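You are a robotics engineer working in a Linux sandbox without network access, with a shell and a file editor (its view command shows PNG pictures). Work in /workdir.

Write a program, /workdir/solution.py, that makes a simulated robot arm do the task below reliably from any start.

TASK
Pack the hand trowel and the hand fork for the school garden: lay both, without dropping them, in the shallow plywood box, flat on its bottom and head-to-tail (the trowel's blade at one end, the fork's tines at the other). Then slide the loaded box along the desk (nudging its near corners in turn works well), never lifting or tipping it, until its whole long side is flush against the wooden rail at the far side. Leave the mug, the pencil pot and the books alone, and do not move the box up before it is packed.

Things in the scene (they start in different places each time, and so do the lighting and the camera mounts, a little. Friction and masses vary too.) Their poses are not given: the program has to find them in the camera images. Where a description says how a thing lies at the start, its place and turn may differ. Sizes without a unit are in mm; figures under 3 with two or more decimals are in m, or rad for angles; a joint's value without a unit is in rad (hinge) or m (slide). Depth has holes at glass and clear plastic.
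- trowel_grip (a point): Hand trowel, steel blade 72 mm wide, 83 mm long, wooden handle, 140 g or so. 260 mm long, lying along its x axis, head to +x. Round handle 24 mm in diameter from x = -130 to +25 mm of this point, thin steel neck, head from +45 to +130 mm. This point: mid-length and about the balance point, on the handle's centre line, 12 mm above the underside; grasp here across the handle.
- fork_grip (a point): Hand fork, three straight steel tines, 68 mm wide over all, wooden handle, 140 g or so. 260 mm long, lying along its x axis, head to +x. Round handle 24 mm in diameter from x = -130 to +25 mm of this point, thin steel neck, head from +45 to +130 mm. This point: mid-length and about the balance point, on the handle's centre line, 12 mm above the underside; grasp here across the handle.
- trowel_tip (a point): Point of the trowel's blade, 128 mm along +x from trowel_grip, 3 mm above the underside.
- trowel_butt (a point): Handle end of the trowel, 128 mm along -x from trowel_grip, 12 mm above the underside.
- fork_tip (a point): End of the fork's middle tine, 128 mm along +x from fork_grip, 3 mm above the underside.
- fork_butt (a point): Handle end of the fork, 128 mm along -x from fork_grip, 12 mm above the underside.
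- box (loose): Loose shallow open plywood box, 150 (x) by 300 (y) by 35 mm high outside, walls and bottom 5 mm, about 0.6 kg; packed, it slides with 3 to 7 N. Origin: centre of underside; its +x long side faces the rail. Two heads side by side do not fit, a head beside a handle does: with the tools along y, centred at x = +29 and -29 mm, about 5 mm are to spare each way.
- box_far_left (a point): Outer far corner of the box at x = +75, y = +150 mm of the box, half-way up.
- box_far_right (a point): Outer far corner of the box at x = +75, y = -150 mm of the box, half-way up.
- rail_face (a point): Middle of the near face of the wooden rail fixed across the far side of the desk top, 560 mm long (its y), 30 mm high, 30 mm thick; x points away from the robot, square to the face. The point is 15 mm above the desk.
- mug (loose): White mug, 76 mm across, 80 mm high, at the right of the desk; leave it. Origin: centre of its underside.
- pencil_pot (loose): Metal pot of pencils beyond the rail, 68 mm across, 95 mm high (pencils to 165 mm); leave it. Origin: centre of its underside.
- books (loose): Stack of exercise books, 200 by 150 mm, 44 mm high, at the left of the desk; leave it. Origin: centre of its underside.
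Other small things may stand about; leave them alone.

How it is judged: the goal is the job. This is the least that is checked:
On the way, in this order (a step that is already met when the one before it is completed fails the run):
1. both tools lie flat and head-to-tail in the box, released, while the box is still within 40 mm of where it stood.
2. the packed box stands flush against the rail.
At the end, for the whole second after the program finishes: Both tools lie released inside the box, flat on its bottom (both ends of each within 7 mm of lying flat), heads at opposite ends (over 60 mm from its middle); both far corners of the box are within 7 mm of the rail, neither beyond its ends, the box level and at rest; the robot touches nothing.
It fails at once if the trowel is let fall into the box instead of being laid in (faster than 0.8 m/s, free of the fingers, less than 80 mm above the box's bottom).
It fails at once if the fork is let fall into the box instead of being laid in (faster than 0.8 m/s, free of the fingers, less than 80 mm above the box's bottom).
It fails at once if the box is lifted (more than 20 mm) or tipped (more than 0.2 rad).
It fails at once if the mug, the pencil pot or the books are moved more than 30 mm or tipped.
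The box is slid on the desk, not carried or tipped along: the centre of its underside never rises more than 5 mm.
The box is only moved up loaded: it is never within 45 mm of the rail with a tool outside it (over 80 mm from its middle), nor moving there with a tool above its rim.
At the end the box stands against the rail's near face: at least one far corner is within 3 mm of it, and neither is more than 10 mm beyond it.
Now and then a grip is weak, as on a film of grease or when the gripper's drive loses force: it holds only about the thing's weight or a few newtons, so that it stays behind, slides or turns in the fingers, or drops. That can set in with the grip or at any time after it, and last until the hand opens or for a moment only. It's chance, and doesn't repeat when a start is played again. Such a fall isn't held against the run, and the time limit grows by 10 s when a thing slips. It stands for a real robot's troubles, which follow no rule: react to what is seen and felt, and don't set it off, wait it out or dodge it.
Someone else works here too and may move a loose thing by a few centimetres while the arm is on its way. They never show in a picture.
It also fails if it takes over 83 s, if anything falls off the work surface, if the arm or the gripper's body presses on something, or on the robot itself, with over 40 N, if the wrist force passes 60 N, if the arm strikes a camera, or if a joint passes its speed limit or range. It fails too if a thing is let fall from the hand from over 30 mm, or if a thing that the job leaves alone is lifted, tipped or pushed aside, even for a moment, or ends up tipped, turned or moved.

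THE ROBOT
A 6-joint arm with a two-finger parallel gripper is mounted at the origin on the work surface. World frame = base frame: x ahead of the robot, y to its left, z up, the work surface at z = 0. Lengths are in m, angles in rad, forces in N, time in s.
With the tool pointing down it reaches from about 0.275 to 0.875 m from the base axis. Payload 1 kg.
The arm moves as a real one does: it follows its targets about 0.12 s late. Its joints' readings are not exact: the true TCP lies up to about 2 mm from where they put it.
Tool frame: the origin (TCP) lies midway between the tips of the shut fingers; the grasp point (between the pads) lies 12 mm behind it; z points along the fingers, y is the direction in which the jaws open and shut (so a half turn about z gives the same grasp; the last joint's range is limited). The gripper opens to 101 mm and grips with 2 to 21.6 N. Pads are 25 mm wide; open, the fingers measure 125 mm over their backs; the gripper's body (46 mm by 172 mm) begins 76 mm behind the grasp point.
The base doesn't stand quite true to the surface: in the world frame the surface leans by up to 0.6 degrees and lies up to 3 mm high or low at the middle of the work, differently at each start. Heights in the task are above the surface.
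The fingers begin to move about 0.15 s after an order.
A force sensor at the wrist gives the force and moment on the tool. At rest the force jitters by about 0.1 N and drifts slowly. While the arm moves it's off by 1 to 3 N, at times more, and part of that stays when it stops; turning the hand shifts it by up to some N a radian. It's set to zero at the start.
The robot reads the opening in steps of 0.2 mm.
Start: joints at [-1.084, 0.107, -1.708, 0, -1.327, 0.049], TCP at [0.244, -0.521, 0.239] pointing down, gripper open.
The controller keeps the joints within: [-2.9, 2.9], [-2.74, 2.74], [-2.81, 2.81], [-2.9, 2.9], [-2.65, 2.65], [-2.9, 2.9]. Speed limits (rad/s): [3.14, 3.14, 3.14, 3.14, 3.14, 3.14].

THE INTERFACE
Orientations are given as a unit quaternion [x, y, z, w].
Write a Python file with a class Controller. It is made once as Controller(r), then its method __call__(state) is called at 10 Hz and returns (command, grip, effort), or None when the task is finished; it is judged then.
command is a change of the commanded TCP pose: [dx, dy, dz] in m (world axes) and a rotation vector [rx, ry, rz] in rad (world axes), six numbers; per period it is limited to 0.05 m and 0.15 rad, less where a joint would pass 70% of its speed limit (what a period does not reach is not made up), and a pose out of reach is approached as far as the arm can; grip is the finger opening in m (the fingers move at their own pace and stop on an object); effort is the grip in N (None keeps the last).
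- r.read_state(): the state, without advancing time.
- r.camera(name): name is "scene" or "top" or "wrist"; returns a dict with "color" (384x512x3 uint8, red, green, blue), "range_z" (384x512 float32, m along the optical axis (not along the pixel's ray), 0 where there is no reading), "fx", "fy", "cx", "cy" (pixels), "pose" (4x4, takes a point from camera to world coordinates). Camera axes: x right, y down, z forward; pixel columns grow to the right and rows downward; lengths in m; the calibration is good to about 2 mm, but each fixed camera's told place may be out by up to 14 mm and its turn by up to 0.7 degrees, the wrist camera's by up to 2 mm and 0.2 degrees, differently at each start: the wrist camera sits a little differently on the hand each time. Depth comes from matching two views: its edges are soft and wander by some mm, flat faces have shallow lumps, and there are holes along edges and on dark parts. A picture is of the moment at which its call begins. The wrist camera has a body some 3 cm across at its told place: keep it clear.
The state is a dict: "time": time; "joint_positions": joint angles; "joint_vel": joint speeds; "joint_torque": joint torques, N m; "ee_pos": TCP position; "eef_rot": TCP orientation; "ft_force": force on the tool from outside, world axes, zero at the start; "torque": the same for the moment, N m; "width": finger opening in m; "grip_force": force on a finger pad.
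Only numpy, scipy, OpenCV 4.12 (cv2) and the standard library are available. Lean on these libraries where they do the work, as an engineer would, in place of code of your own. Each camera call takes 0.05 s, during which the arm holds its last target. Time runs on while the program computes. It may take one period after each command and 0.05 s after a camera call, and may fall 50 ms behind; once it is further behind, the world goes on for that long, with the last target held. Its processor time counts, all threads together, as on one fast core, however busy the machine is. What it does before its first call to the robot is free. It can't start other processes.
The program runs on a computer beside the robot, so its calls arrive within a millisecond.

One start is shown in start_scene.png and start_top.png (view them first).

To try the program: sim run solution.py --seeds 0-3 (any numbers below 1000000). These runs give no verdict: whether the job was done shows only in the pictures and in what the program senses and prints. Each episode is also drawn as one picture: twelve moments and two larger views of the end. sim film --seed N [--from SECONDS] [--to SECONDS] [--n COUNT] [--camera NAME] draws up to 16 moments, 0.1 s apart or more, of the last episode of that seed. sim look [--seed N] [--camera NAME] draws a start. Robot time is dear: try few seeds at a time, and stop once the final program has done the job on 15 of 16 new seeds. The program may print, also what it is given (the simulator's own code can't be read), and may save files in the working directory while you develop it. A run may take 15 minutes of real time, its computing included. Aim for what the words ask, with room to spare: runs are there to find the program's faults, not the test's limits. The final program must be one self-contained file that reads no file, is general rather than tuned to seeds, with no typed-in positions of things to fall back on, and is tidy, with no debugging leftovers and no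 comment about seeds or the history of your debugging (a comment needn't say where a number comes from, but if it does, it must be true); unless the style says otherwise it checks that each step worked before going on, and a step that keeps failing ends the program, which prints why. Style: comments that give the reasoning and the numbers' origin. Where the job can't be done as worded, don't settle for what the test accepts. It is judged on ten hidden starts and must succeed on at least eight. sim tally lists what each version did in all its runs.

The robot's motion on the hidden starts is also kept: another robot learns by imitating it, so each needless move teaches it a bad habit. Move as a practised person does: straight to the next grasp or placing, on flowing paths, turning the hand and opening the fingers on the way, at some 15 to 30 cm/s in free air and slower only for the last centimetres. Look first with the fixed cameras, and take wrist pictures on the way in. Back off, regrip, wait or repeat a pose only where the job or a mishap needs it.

View /workdir/start_scene.png

View /workdir/start_top.png

```bash
cd /workdir; ls -la; sim --help; nproc; python3 -V; python3 -c "import matplotlib; print(matplotlib.__version__)"
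```

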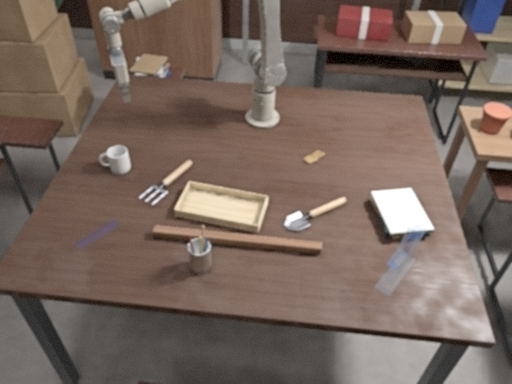

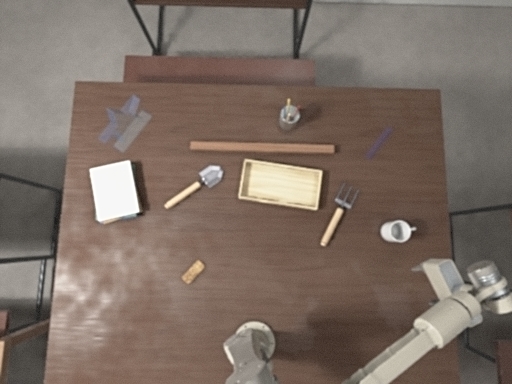

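```text
total 536
drwxr-xr-x  3 agent agent   4096 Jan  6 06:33 .
drwxr-xr-x 23 root  root    4096 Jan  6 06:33 ..
drwxr-xr-x  2 agent agent   4096 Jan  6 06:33 pics
-rw-r--r--  1 agent agent 265795 Jan  1  1970 start_scene.png
-rw-r--r--  1 agent agent 269671 Jan  1  1970 start_top.png
usage: sim [-h] {run,look,film,tally} ...

positional arguments:
  {run,look,film,tally}

options:
  -h, --help            show this help message and exit
4
Python 3.13.15
Traceback (most recent call last):
  File "<string>", line 1, in <module>
    import matplotlib; print(matplotlib.__version__)
    ^^^^^^^^^^^^^^^^^
ModuleNotFoundError: No module named 'matplotlib'
```

```bash
cd /workdir; for c in run look film tally; do sim $c --help; done; ls pics; python3 -c "import scipy, numpy, cv2; print(scipy.__version__, numpy.__version__, cv2.__version__)"; sim tally
```

```text
usage: sim run [-h] [--seeds SEEDS] [--film] program

positional arguments:
  program

options:
  -h, --help     show this help message and exit
  --seeds SEEDS
  --film
usage: sim look [-h] [--seed SEED] [--camera CAMERA]

options:
  -h, --help       show this help message and exit
  --seed SEED
  --camera CAMERA
usage: sim film [-h] [--seed SEED] [--from START] [--to STOP] [--n N]
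                [--camera CAMERA]

options:
  -h, --help       show this help message and exit
  --seed SEED
  --from START
  --to STOP
  --n N
  --camera CAMERA
usage: sim tally [-h] [program]

positional arguments:
  program

options:
  -h, --help  show this help message and exit
1.16.1 2.3.5 4.12.0
no runs yet
```

```bash
cd /workdir; for s in 1 2 3 4 5 6 7 8 9 10 11 12; do sim look --seed $s --camera top; done; sim look --seed 1 --camera wrist; ls pics
```

```text
picture: /workdir/pics/look_1.png
picture: /workdir/pics/look_2.png
picture: /workdir/pics/look_3.png
picture: /workdir/pics/look_4.png
picture: /workdir/pics/look_5.png
picture: /workdir/pics/look_6.png
picture: /workdir/pics/look_7.png
picture: /workdir/pics/look_8.png
picture: /workdir/pics/look_9.png
picture: /workdir/pics/look_10.png
picture: /workdir/pics/look_11.png
picture: /workdir/pics/look_12.png
picture: /workdir/pics/look_13.png
look_1.png
look_10.png
look_11.png
look_12.png
look_13.png
look_2.png
look_3.png
look_4.png
look_5.png
look_6.png
look_7.png
look_8.png
look_9.png
```

```bash
cd /workdir; python3 -c "
import cv2,numpy as np
im=[cv2.imread(f'pics/look_{i}.png') for i in range(1,13)]
print(im[0].shape)
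im=[cv2.resize(i,(512,384)) for i in im]
cv2.imwrite('m.png',np.vstack([np.hstack(im[i*3:i*3+3]) for i in range(4)]))"
```

View /workdir/m.png

View /workdir/pics/look_13.png

```text
(384, 512, 3)
```

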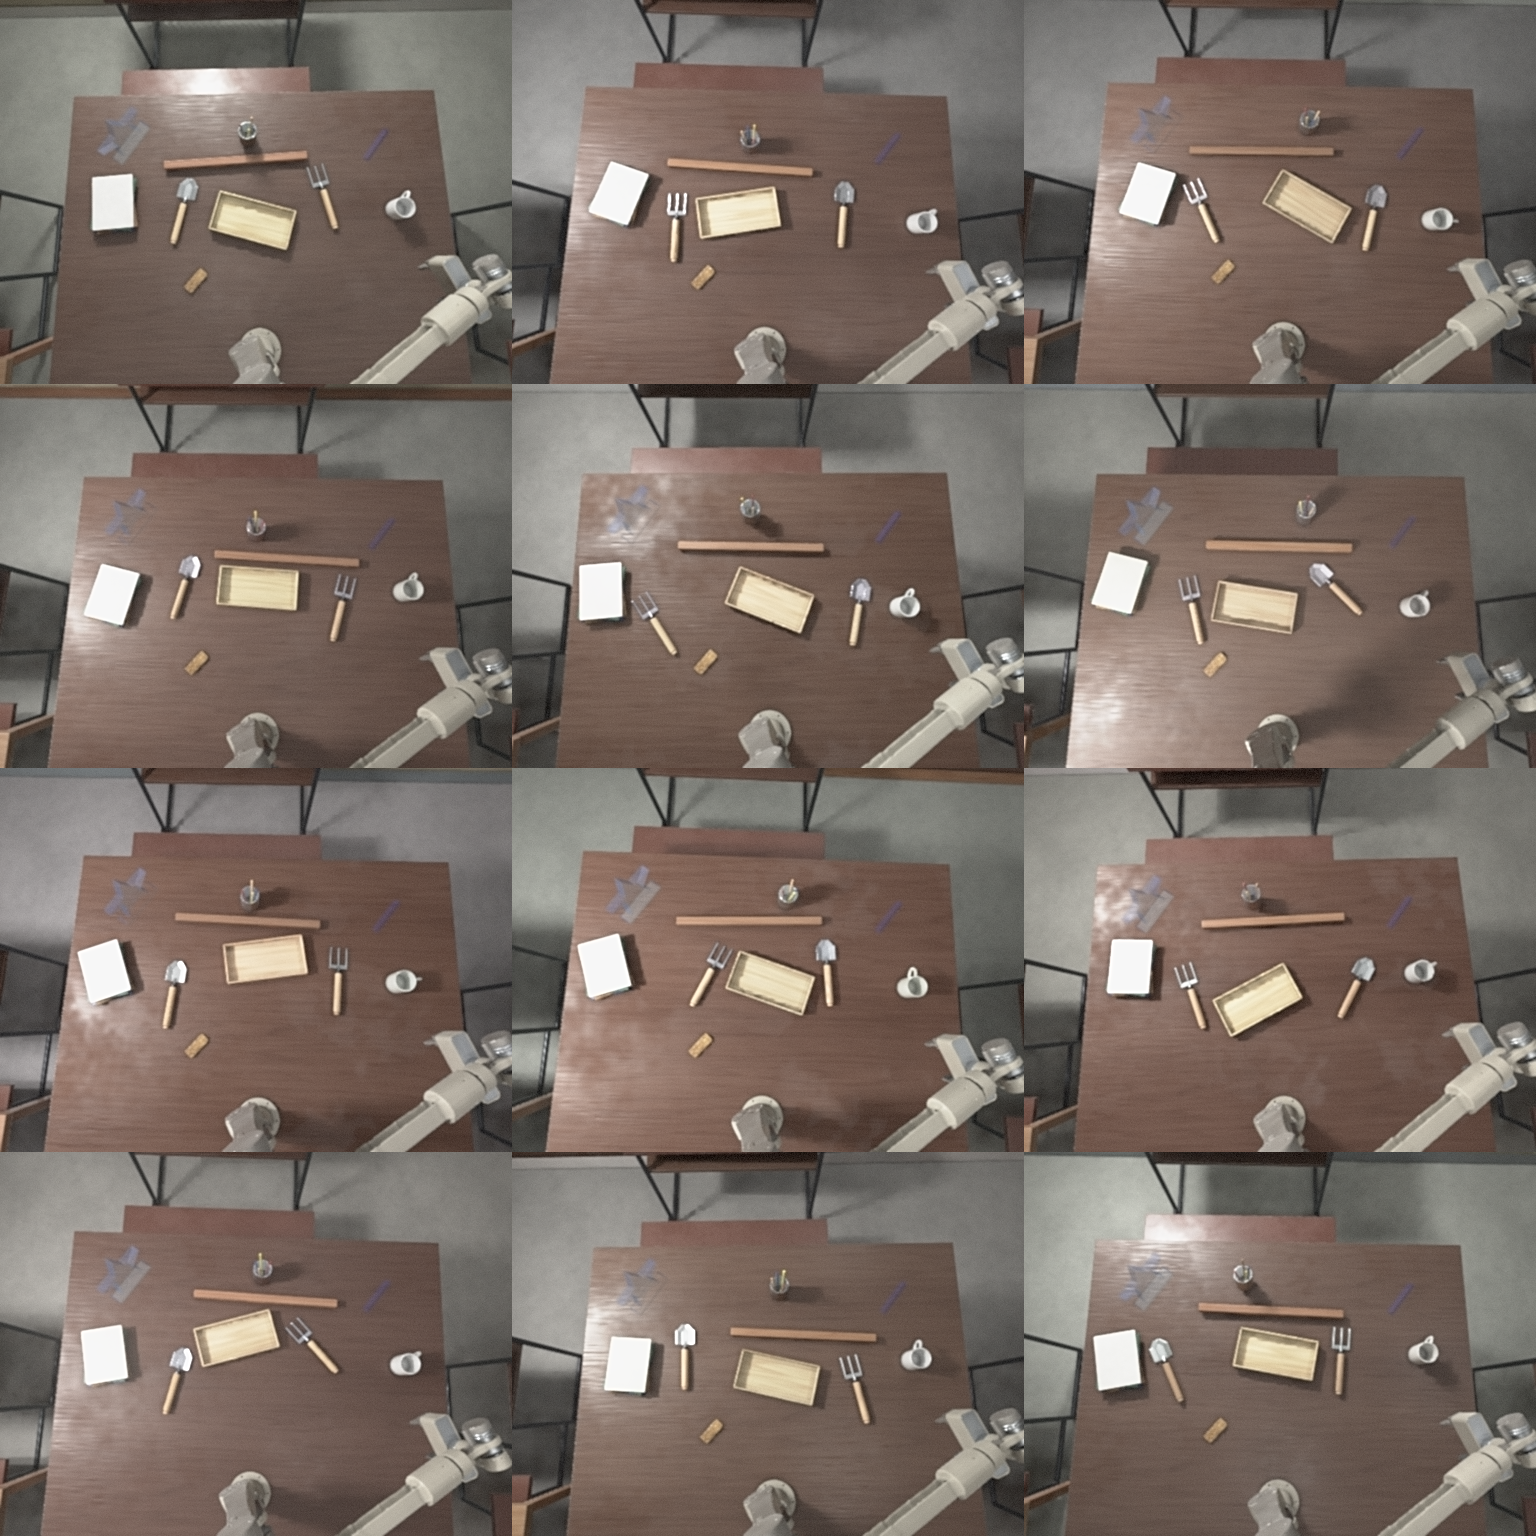

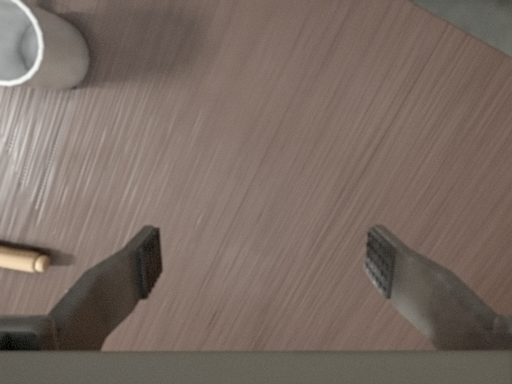

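```bash
cd /workdir; mkdir -p data; cat > probe0.py <<'E'
import numpy as np, pickle, glob, time
class Controller:
    def __init__(s, r):
        s.r=r
    def __call__(s, st):
        d={'state':st}
        for c in ('top','scene','wrist'): d[c]=s.r.camera(c)
        n=len(glob.glob('/workdir/data/start_*.pkl'))
        pickle.dump(d,open(f'/workdir/data/start_{n}_{time.time_ns()%100000}.pkl','wb'))
        np.set_printoptions(precision=4,suppress=True)
        if n==0:
            print(st)
            for c in ('top','scene','wrist'): print(c,{k:v for k,v in d[c].items() if k not in('color','range_z')})
        return None
E
time sim run probe0.py --seeds 1-6; ls data
```

```text
seed 1: ran (1.45 s)
  peaks (forces smoothed over 0.04 s; joint_speed as a share of its limit): {'wrist_N': 0.36, 'joint_speed': 0.0}
seed 2: ran (1.45 s)
  peaks (forces smoothed over 0.04 s; joint_speed as a share of its limit): {'wrist_N': 0.15, 'joint_speed': 0.0}
seed 3: ran (1.45 s)
  peaks (forces smoothed over 0.04 s; joint_speed as a share of its limit): {'wrist_N': 0.16, 'joint_speed': 0.0}
  printed:
    {'time': 0.0, 'joint_positions': array([-1.084 ,  0.1068, -1.7078,  0.0027, -1.3275,  0.049 ]), 'joint_vel': array([ 0.0001, -0.0005,  0.0015,  0.0009, -0.0003, -0.0003]), 'joint_torque': array([ -0.157 , -17.4606,  14.6122,  -0.5995,  -0.0375,  -0.0051]), 'ee_pos': array([ 0.2444, -0.5202,  0.2383]), 'eef_rot': array([ 0.8436, -0.537 ,  0.0004, -0.0013]), 'ft_force': array([0., 0., 0.]), 'torque': array([-0.0051,  0.0008,  0.0039]), 'grip_force': 0.0, 'width': 0.10076}
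    top {'fx': 322.3995884663397, 'fy': 322.3995884663397, 'cx': 254.36542727566402, 'cy': 194.49311692582108, 'pose': array([[ 0.0235, -0.9879,  0.1531,  0.3534],
           [-0.9997, -0.0226,  0.008 ,  0.0114],
           [-0.0045, -0.1532, -0.9882,  1.2439],
           [ 0.    ,  0.    ,  0.    ,  1.    ]])}
    scene {'fx': 459.0824374324792, 'fy': 459.0824374324792, 'cx': 250.9797940209971, 'cy': 188.76406611565176, 'pose': array([[-0.0831,  0.7183, -0.6907,  1.6872],
           [ 0.9965,  0.0556, -0.0621,  0.1007],
           [-0.0062, -0.6935, -0.7205,  1.1973],
           [ 0.    ,  0.    ,  0.    ,  1.    ]])}
    wrist {'fx': 320.11640595419306, 'fy': 320.11640595419306, 'cx': 252.08690894304124, 'cy': 191.7404140932759, 'pose': array([[-0.9057, -0.4112, -0.1032,  0.2779],
           [-0.4239,  0.8769,  0.2264, -0.5761],
           [-0.0026,  0.2488, -0.9686,  0.3864],
           [ 0.    ,  0.    ,  0.    ,  1.    ]])}
seed 4: ran (1.45 s)
  peaks (forces smoothed over 0.04 s; joint_speed as a share of its limit): {'wrist_N': 0.12, 'joint_speed': 0.0}
seed 5: ran (1.45 s)
  peaks (forces smoothed over 0.04 s; joint_speed as a share of its limit): {'wrist_N': 0.38, 'joint_speed': 0.0}
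seed 6: ran (1.45 s)
  peaks (forces smoothed over 0.04 s; joint_speed as a share of its limit): {'wrist_N': 0.33, 'joint_speed': 0.0}
6 run
start_0_8379.pkl
start_1_65095.pkl
start_2_57538.pkl
start_2_68337.pkl
start_4_63161.pkl
start_5_91543.pkl

real	0m5.248s
user	0m0.024s
sys	0m0.004s
```

```bash
cd /workdir; cat > util.py <<'E'
import numpy as np, cv2, pickle, glob
from scipy.spatial.transform import Rotation as R
np.set_printoptions(precision=4,suppress=True,linewidth=160)
def cloud(c):
    z=c['range_z']; v,u=np.mgrid[:384,:512]
    p=np.stack([(u-c['cx'])/c['fx']*z,(v-c['cy'])/c['fy']*z,z],-1)
    return p@c['pose'][:3,:3].T+c['pose'][:3,3], z>0
def hcol(h,ok,lo=-0.005,hi=0.045):
    im=cv2.applyColorMap(np.clip((h-lo)/(hi-lo)*255,0,255).astype(np.uint8),cv2.COLORMAP_TURBO); im[~ok]=0; return im
def plane(P,ok):
    m=ok&(abs(P[...,2])<0.03)&(P[...,0]>0.15)&(P[...,0]<0.9)&(abs(P[...,1])<0.65)
    q=P[m]; A=np.c_[q[:,:2],np.ones(len(q))]; w=np.ones(len(q),bool)
    for t in (.015,.008,.005,.004):
        c=np.linalg.lstsq(A[w],q[w,2],rcond=None)[0]; w=abs(A@c-q[:,2])<t
    return c,(A@c-q[:,2])[w].std()
E
python3 -c "
from util import *
rows=[]
for f in sorted(glob.glob('data/start*')):
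    d=pickle.load(open(f,'rb'))
    s=d['state'];T=np.eye(4);T[:3,:3]=R.from_quat(s['eef_rot']).as_matrix();T[:3,3]=s['ee_pos']
    print((np.linalg.inv(T)@d['wrist']['pose'])[:3].ravel())
    for n in ('top','scene','wrist'):
        P,ok=cloud(d[n]);print(n,plane(P,ok))
for n in ('top','scene','wrist'):
    P,ok=cloud(d[n]);c,_=plane(P,ok);h=P[...,2]-P[...,0]*c[0]-P[...,1]*c[1]-c[2]
    a=np.hstack([d[n]['color'][...,::-1],hcol(h,ok)])
    if n=='top': a=np.hstack([d[n]['color'][100:292,130:386,::-1],hcol(h,ok)[100:292,130:386]]);a=cv2.resize(a,None,fx=3,fy=3,interpolation=cv2.INTER_NEAREST)
    else: a=cv2.resize(a,None,fx=1.5,fy=1.5)
    rows.append(a)
cv2.imwrite('m.png',np.vstack(rows))
"
```

View /workdir/m.png

```text
[ 0.0006 -0.9687 -0.2481  0.0647  1.      0.0006  0.0002 -0.0071 -0.     -0.2481  0.9687 -0.1481]
top (array([ 0.0074, -0.005 , -0.0015]), np.float64(0.0020799452108866954))
scene (array([ 0.0111, -0.0007, -0.0156]), np.float64(0.002177535454566987))
wrist (array([ 0.015 ,  0.0054, -0.0051]), np.float64(0.0008889825436178589))
[ 0.0006 -0.9687 -0.2481  0.0648  1.      0.0006  0.0002 -0.0071 -0.0001 -0.2481  0.9687 -0.1481]
top (array([-0.0097, -0.0008,  0.0022]), np.float64(0.0020744363193630874))
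scene (array([-0.0097, -0.0006,  0.0294]), np.float64(0.00213736557974604))
wrist (array([-0.0022,  0.0005,  0.0068]), np.float64(0.0008370272429243685))
[ 0.0006 -0.9687 -0.248   0.0648  1.      0.0006  0.0002 -0.0071 -0.     -0.248   0.9687 -0.1481]
top (array([0.0058, 0.0098, 0.0036]), np.float64(0.002069214129598692))
scene (array([-0.0006,  0.0188,  0.0004]), np.float64(0.002179023456529063))
wrist (array([ 0.004 ,  0.007 , -0.0024]), np.float64(0.000855116680401194))
[ 0.0005 -0.9685 -0.2492  0.0646  1.      0.0005  0.0001 -0.0071 -0.     -0.2492  0.9685 -0.1474]
top (array([-0.0118,  0.0102, -0.0035]), np.float64(0.002075786402377678))
scene (array([-0.0076,  0.0048, -0.0059]), np.float64(0.0021726984676744463))
wrist (array([-0.0043,  0.0017,  0.0073]), np.float64(0.0008334822392283187))
[ 0.0005 -0.9684 -0.2492  0.0646  1.      0.0005  0.0001 -0.0071  0.0001 -0.2492  0.9684 -0.1474]
top (array([-0.0016,  0.009 , -0.0123]), np.float64(0.00207056858155251))
scene (array([-0.0056,  0.0038,  0.0066]), np.float64(0.002193659054662697))
wrist (array([ 0.004 ,  0.0099, -0.0006]), np.float64(0.0009268283586697871))
[ 0.0006 -0.9684 -0.2493  0.0646  1.      0.0005  0.0002 -0.0071 -0.     -0.2493  0.9684 -0.1474]
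top (array([-0.0059, -0.0068,  0.0114]), np.float64(0.0020668593780336928))
scene (array([-0.0031,  0.0036,  0.007 ]), np.float64(0.002182960333688952))
wrist (array([-0.0031,  0.0042,  0.0093]), np.float64(0.0008298110396648125))
```

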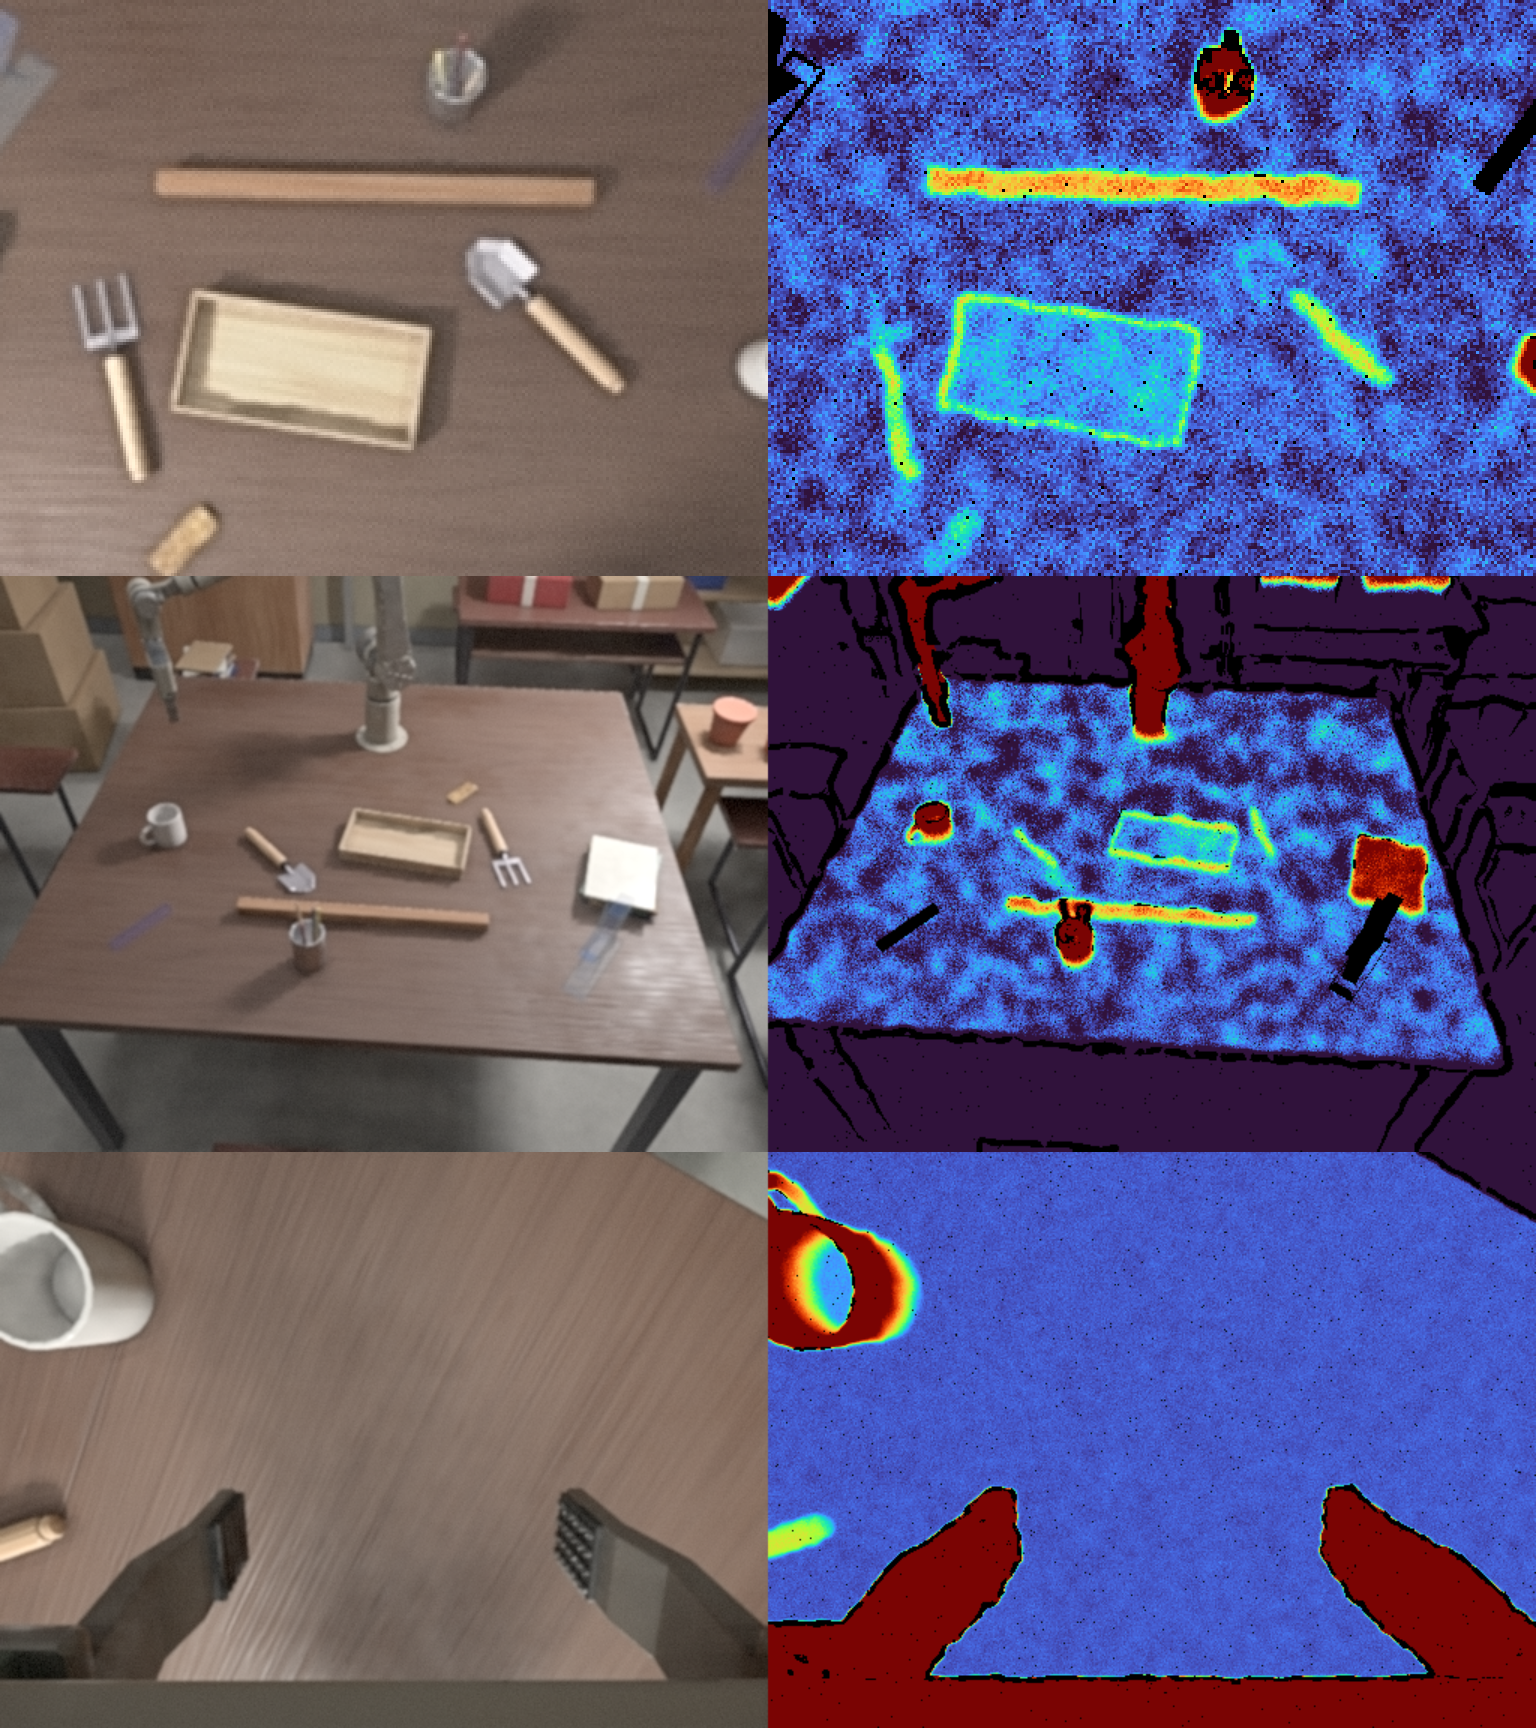

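```bash
cd /workdir; python3 -c "
from util import *
for f in sorted(glob.glob('data/start*')):
    d=pickle.load(open(f,'rb'))
    s=d['state'];Rm=R.from_quat(s['eef_rot']).as_matrix()
    P,ok=cloud(d['wrist']);Q=(P[ok]-s['ee_pos'])@Rm
    Q=Q[(Q[:,2]<0.02)]
    print(f)
    for z0 in (-0.003,-0.012,-0.02,-0.03,-0.04,-0.05,-0.06):
        out=[]
        for sg in (1,-1):
            q=Q[(abs(Q[:,2]-z0)<0.002)&(Q[:,1]*sg>0.02)]
            if len(q): out+=list(np.percentile(q[:,1]*1000,[2,98]).round(1))+list(np.percentile(q[:,0]*1000,[2,98]).round(1))
        print(z0,np.array(out))
    print('tip',np.percentile(Q[:,2],[99,99.8]))
" | head -30
rm pics/look*; for s in $(seq 20 59); do sim look --seed $s --camera top >/dev/null; done; python3 -c "
import cv2,numpy as np,glob
fs=sorted(glob.glob('pics/look_*.png'),key=lambda f:int(f[10:-4]))
im=[cv2.imread(f)[90:300,90:430] for f in fs]
cv2.imwrite('m.png',np.vstack([np.hstack(im[i*5:i*5+5]) for i in range(8)]))"
```

View /workdir/m.png

```text
data/start_0_8379.pkl
-0.003 [ 50.6  85.7 -23.2  12.1 -78.8 -50.7 -38.   11. ]
-0.012 [ 49.8  68.8 -13.4  12.3 -76.2 -49.8 -13.5  11.8]
-0.02 [ 50.   78.2 -18.6  11.7 -65.2 -50.  -14.2  11.7]
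-0.03 [ 50.4  65.9 -17.8  11.7 -63.8 -50.4 -13.7  11.9]
-0.04 [ 53.   66.  -13.4  12.2 -64.3 -53.4 -13.7  11.9]
-0.05 [ 55.3  64.4 -11.6  12.2 -63.9 -55.9 -11.4  12. ]
-0.06 [ 54.9  63.1  -9.5  12.5 -66.  -55.6  -8.4  12.3]
tip [-0.0069  0.0058]
data/start_1_65095.pkl
-0.003 [ 50.2  77.9 -36.5  12.6 -72.2 -49.9 -30.1  12.2]
-0.012 [ 49.5  81.4 -13.6  12.5 -68.9 -49.7 -33.   12.1]
-0.02 [ 49.8  75.9 -25.5  12.3 -64.9 -49.7 -19.5  12.2]
-0.03 [ 52.3  67.2 -15.7  12.5 -71.  -52.5 -18.6  12.1]
-0.04 [ 53.4  63.  -13.8  12.8 -61.8 -54.1 -12.4  12.4]
-0.05 [ 55.7  62.8 -10.1  12.9 -63.7 -56.5 -10.   12.5]
-0.06 [ 54.2  62.6  -5.3  13.2 -65.1 -55.   -5.5  12.5]
tip [-0.0048  0.008 ]
data/start_2_57538.pkl
-0.003 [ 50.9 104.  -32.   10.2 -73.6 -49.9 -33.8  10.1]
-0.012 [ 50.   65.2 -26.7  10.1 -64.6 -49.9 -16.4  10.7]
-0.02 [ 50.1  71.2 -28.4   9.8 -62.8 -49.7 -17.4  11. ]
-0.03 [ 51.9  63.2 -16.5  10.4 -65.7 -51.5 -18.4  10.3]
-0.04 [ 53.5  67.1 -14.5  10.5 -62.6 -53.7 -15.2  10.4]
-0.05 [ 55.9  63.  -14.7  10.6 -63.2 -56.4 -14.1  10.8]
-0.06 [ 55.   62.5 -10.7  10.5 -63.5 -55.4  -9.8  10.8]
tip [-0.0052  0.0066]
data/start_2_68337.pkl
-0.003 [ 48.9  68.9 -20.   10.2 -81.6 -51.7 -43.2  10.4]
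-0.012 [ 48.1  64.8 -17.3  10.9 -68.6 -51.2 -23.5  10.7]
```

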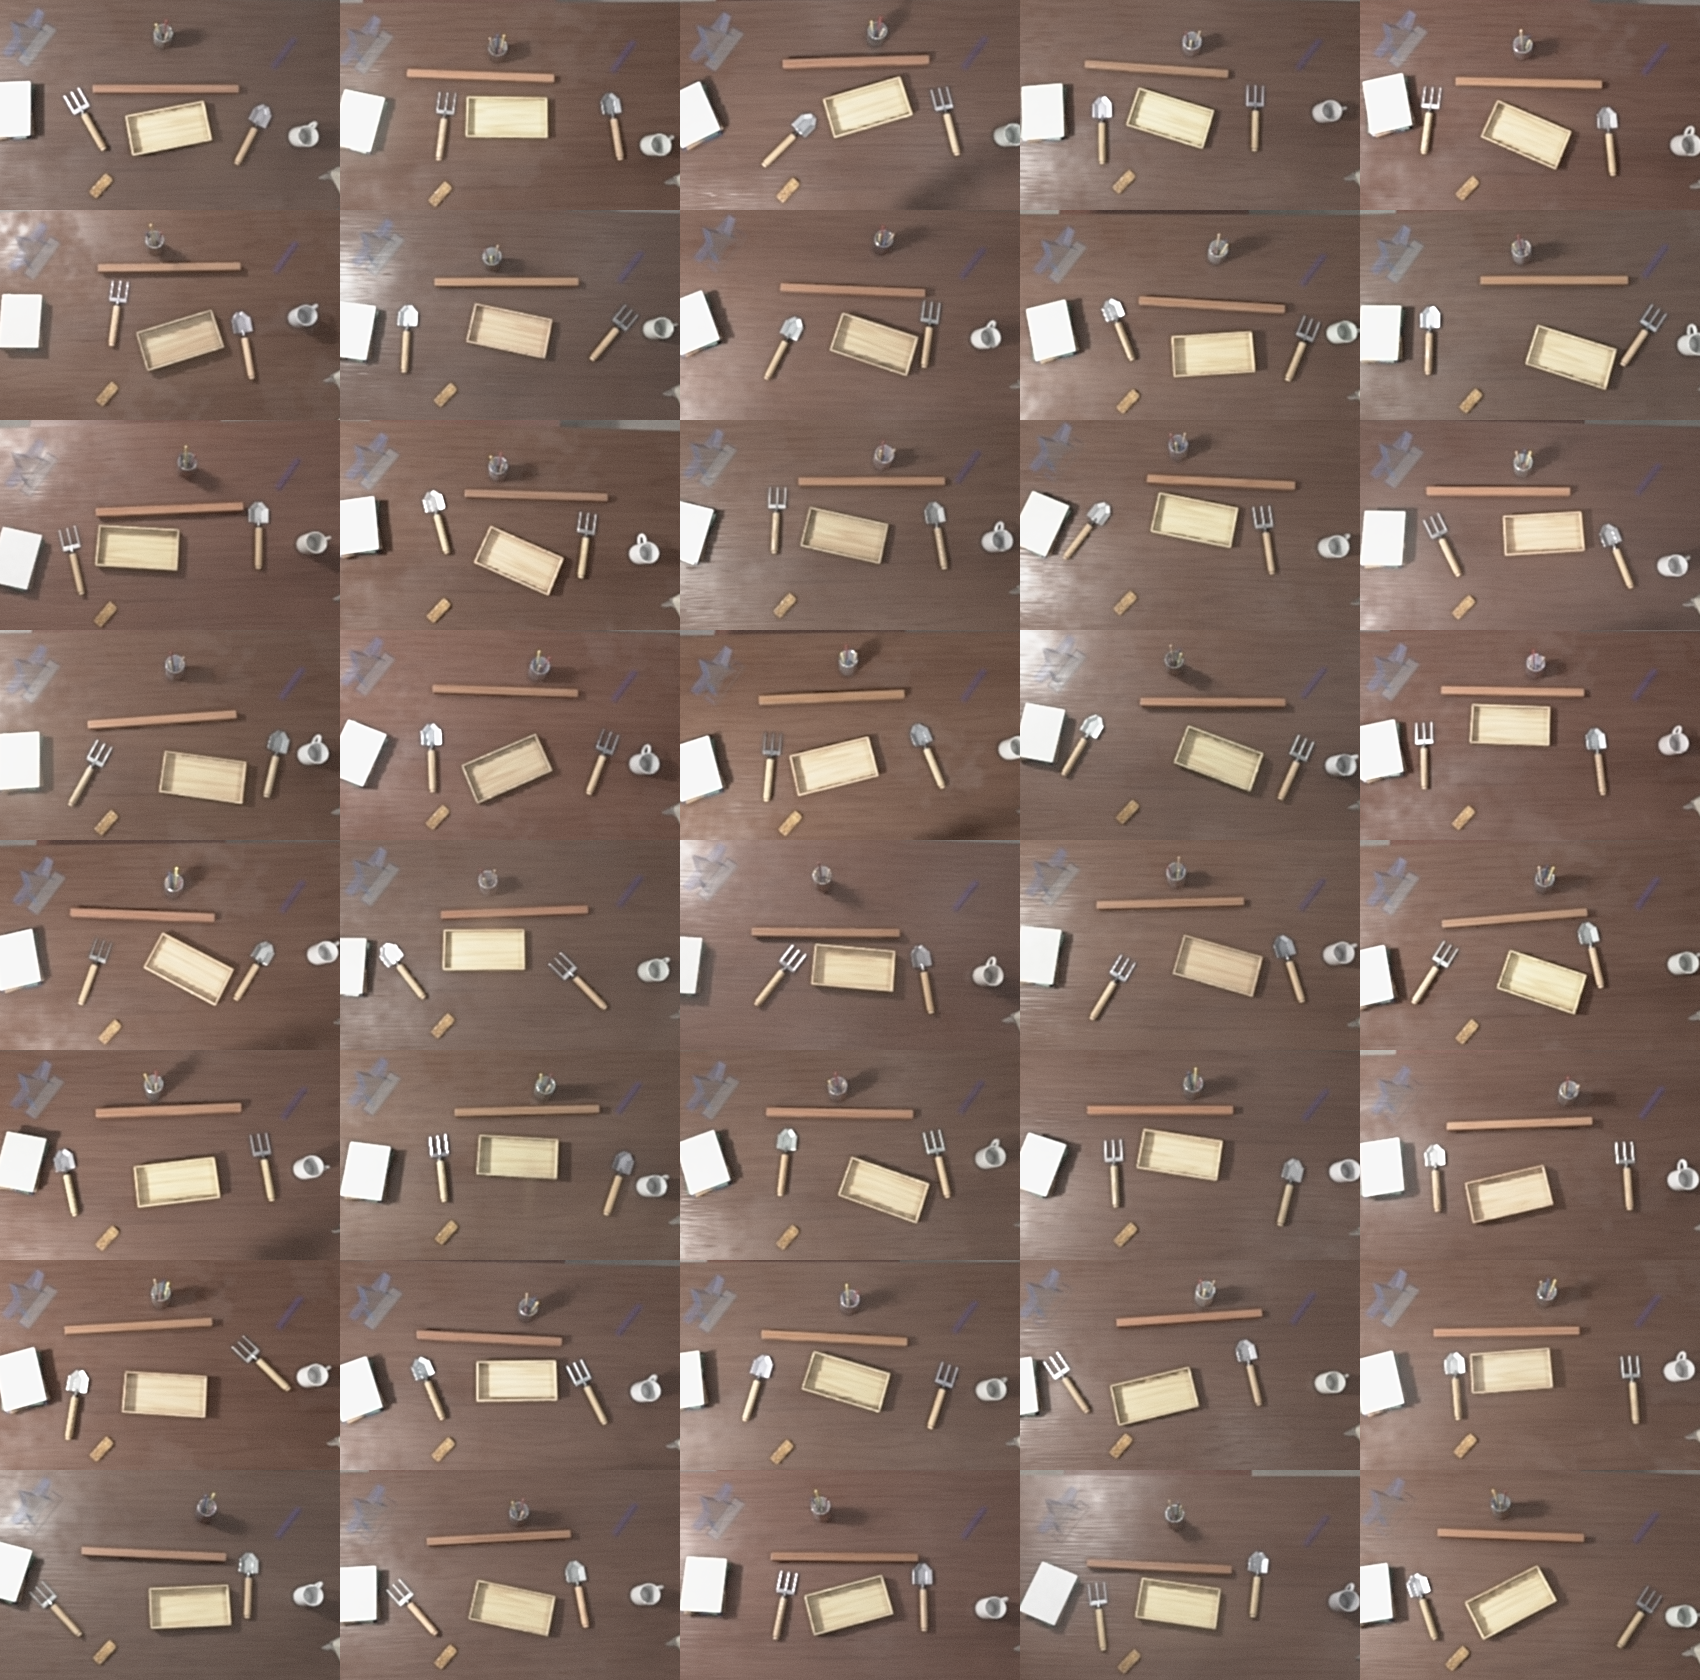

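```bash
cd /workdir; cat > coarse.py <<'E'
from util import *
CELL=0.004
def hmap(p,lo,shape):
    ij=((p[:,:2]-lo)/CELL+.5).astype(int); k=(ij>=0).all(1)&(ij<shape).all(1)
    f=ij[k,0]*shape[1]+ij[k,1]; n=shape[0]*shape[1]
    c=np.bincount(f,minlength=n).reshape(shape).astype(np.float32); s=np.bincount(f,p[k,2],n).reshape(shape).astype(np.float32)
    c=cv2.GaussianBlur(c,(3,3),.5); s=cv2.GaussianBlur(s,(3,3),.5)
    return s/np.maximum(c,1e-6)
def rect(x,y,a,b): return np.maximum(abs(x)-a,abs(y)-b)
def match(H,lo,fn,r,n=1):
    g=np.arange(-int(r/CELL),int(r/CELL)+1)*CELL; X,Y=np.meshgrid(g,g,indexing='ij')
    S=[];A=np.radians(np.arange(-90,90,3))
    for a in A:
        S.append(cv2.filter2D(H,-1,fn(X*np.cos(a)+Y*np.sin(a),-X*np.sin(a)+Y*np.cos(a)).astype(np.float32),borderType=0))
    S=np.array(S);out=[]
    for _ in range(n):
        k,i,j=np.unravel_index(S.argmax(),S.shape); out.append((lo[0]+i*CELL,lo[1]+j*CELL,A[k],S.max())); S[:,max(i-25,0):i+25,max(j-25,0):j+25]=-9
    return out
def kern(on,off): return on/on.sum()-off/off.sum()
def coarse(c):
    P,ok=cloud(c);pl,_=plane(P,ok);p=P[ok];p[:,2]-=p[:,:2]@pl[:2]+pl[2]
    lo=np.array([.2,-.6]);H=np.clip(hmap(p,lo,(190,300)),0,.03)
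    rail=match(H,lo,lambda x,y:kern(rect(x,y,.015,.28)<0,abs(rect(x,y,.015,.28)-.014)<.008),.31)[0]
    box=match(H,lo,lambda x,y:kern(abs(rect(x,y,.0725,.1475))<.004,abs(abs(rect(x,y,.0725,.1475))-.014)<.004),.19)[0]
    I,J=np.mgrid[:190,:300];X=lo[0]+I*CELL;Y=lo[1]+J*CELL
    for o,a,b in((rail,.025,.29),(box,.085,.16)):
        c_,s_=np.cos(o[2]),np.sin(o[2]);H[rect((X-o[0])*c_+(Y-o[1])*s_,-(X-o[0])*s_+(Y-o[1])*c_,a,b)<0]=0
    t=match(H,lo,lambda x,y:kern(rect(x,y,.075,.009)<0,abs(rect(x,y,.078,.012)-.012)<.006),.11,3)
    return rail,box,t
if __name__=='__main__':
    import time
    for f in sorted(glob.glob('data/start*')):
        d=pickle.load(open(f,'rb'));t=time.time();r,b,T=coarse(d['top']);print(time.time()-t,np.array([r,b]+T))
E
python3 coarse.py
```

```text
1.0517675876617432 [[ 0.716   0.092   0.      0.0243]
 [ 0.504  -0.088  -0.5236  0.0127]
 [ 0.42   -0.328  -0.2618  0.0199]
 [ 0.236  -0.376  -1.0996  0.0191]
 [ 0.428   0.284   0.5236  0.0173]]
0.7415275573730469 [[ 0.64   -0.104  -0.0524  0.0222]
 [ 0.528   0.012  -0.0524  0.0119]
 [ 0.212  -0.384  -1.5184  0.0199]
 [ 0.576   0.528   1.2566  0.0188]
 [ 0.464   0.588   0.      0.0161]]
0.7115559577941895 [[ 0.68    0.104  -0.0524  0.0235]
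 [ 0.504   0.112   0.1571  0.012 ]
 [ 0.652   0.528   1.2043  0.019 ]
 [ 0.236  -0.36   -0.9948  0.018 ]
 [ 0.456  -0.288  -0.1047  0.0171]]
0.7095053195953369 [[ 0.696   0.1     0.0524  0.023 ]
 [ 0.46    0.036  -0.2618  0.0119]
 [ 0.212  -0.372  -1.5708  0.0191]
 [ 0.456   0.32   -0.2094  0.018 ]
 [ 0.496  -0.26    0.2618  0.0177]]
0.7641708850860596 [[ 0.684   0.06   -0.0524  0.0235]
 [ 0.476  -0.004  -0.3665  0.0119]
 [ 0.208  -0.388   1.5184  0.0192]
 [ 0.376  -0.332  -0.2094  0.018 ]
 [ 0.548   0.584  -0.0524  0.0173]]
0.6834161281585693 [[ 0.692   0.      0.      0.0246]
 [ 0.456   0.084  -0.1571  0.0106]
 [ 0.216  -0.384  -1.5184  0.0194]
 [ 0.5    -0.252   0.7854  0.018 ]
 [ 0.576   0.588   0.      0.017 ]]
```

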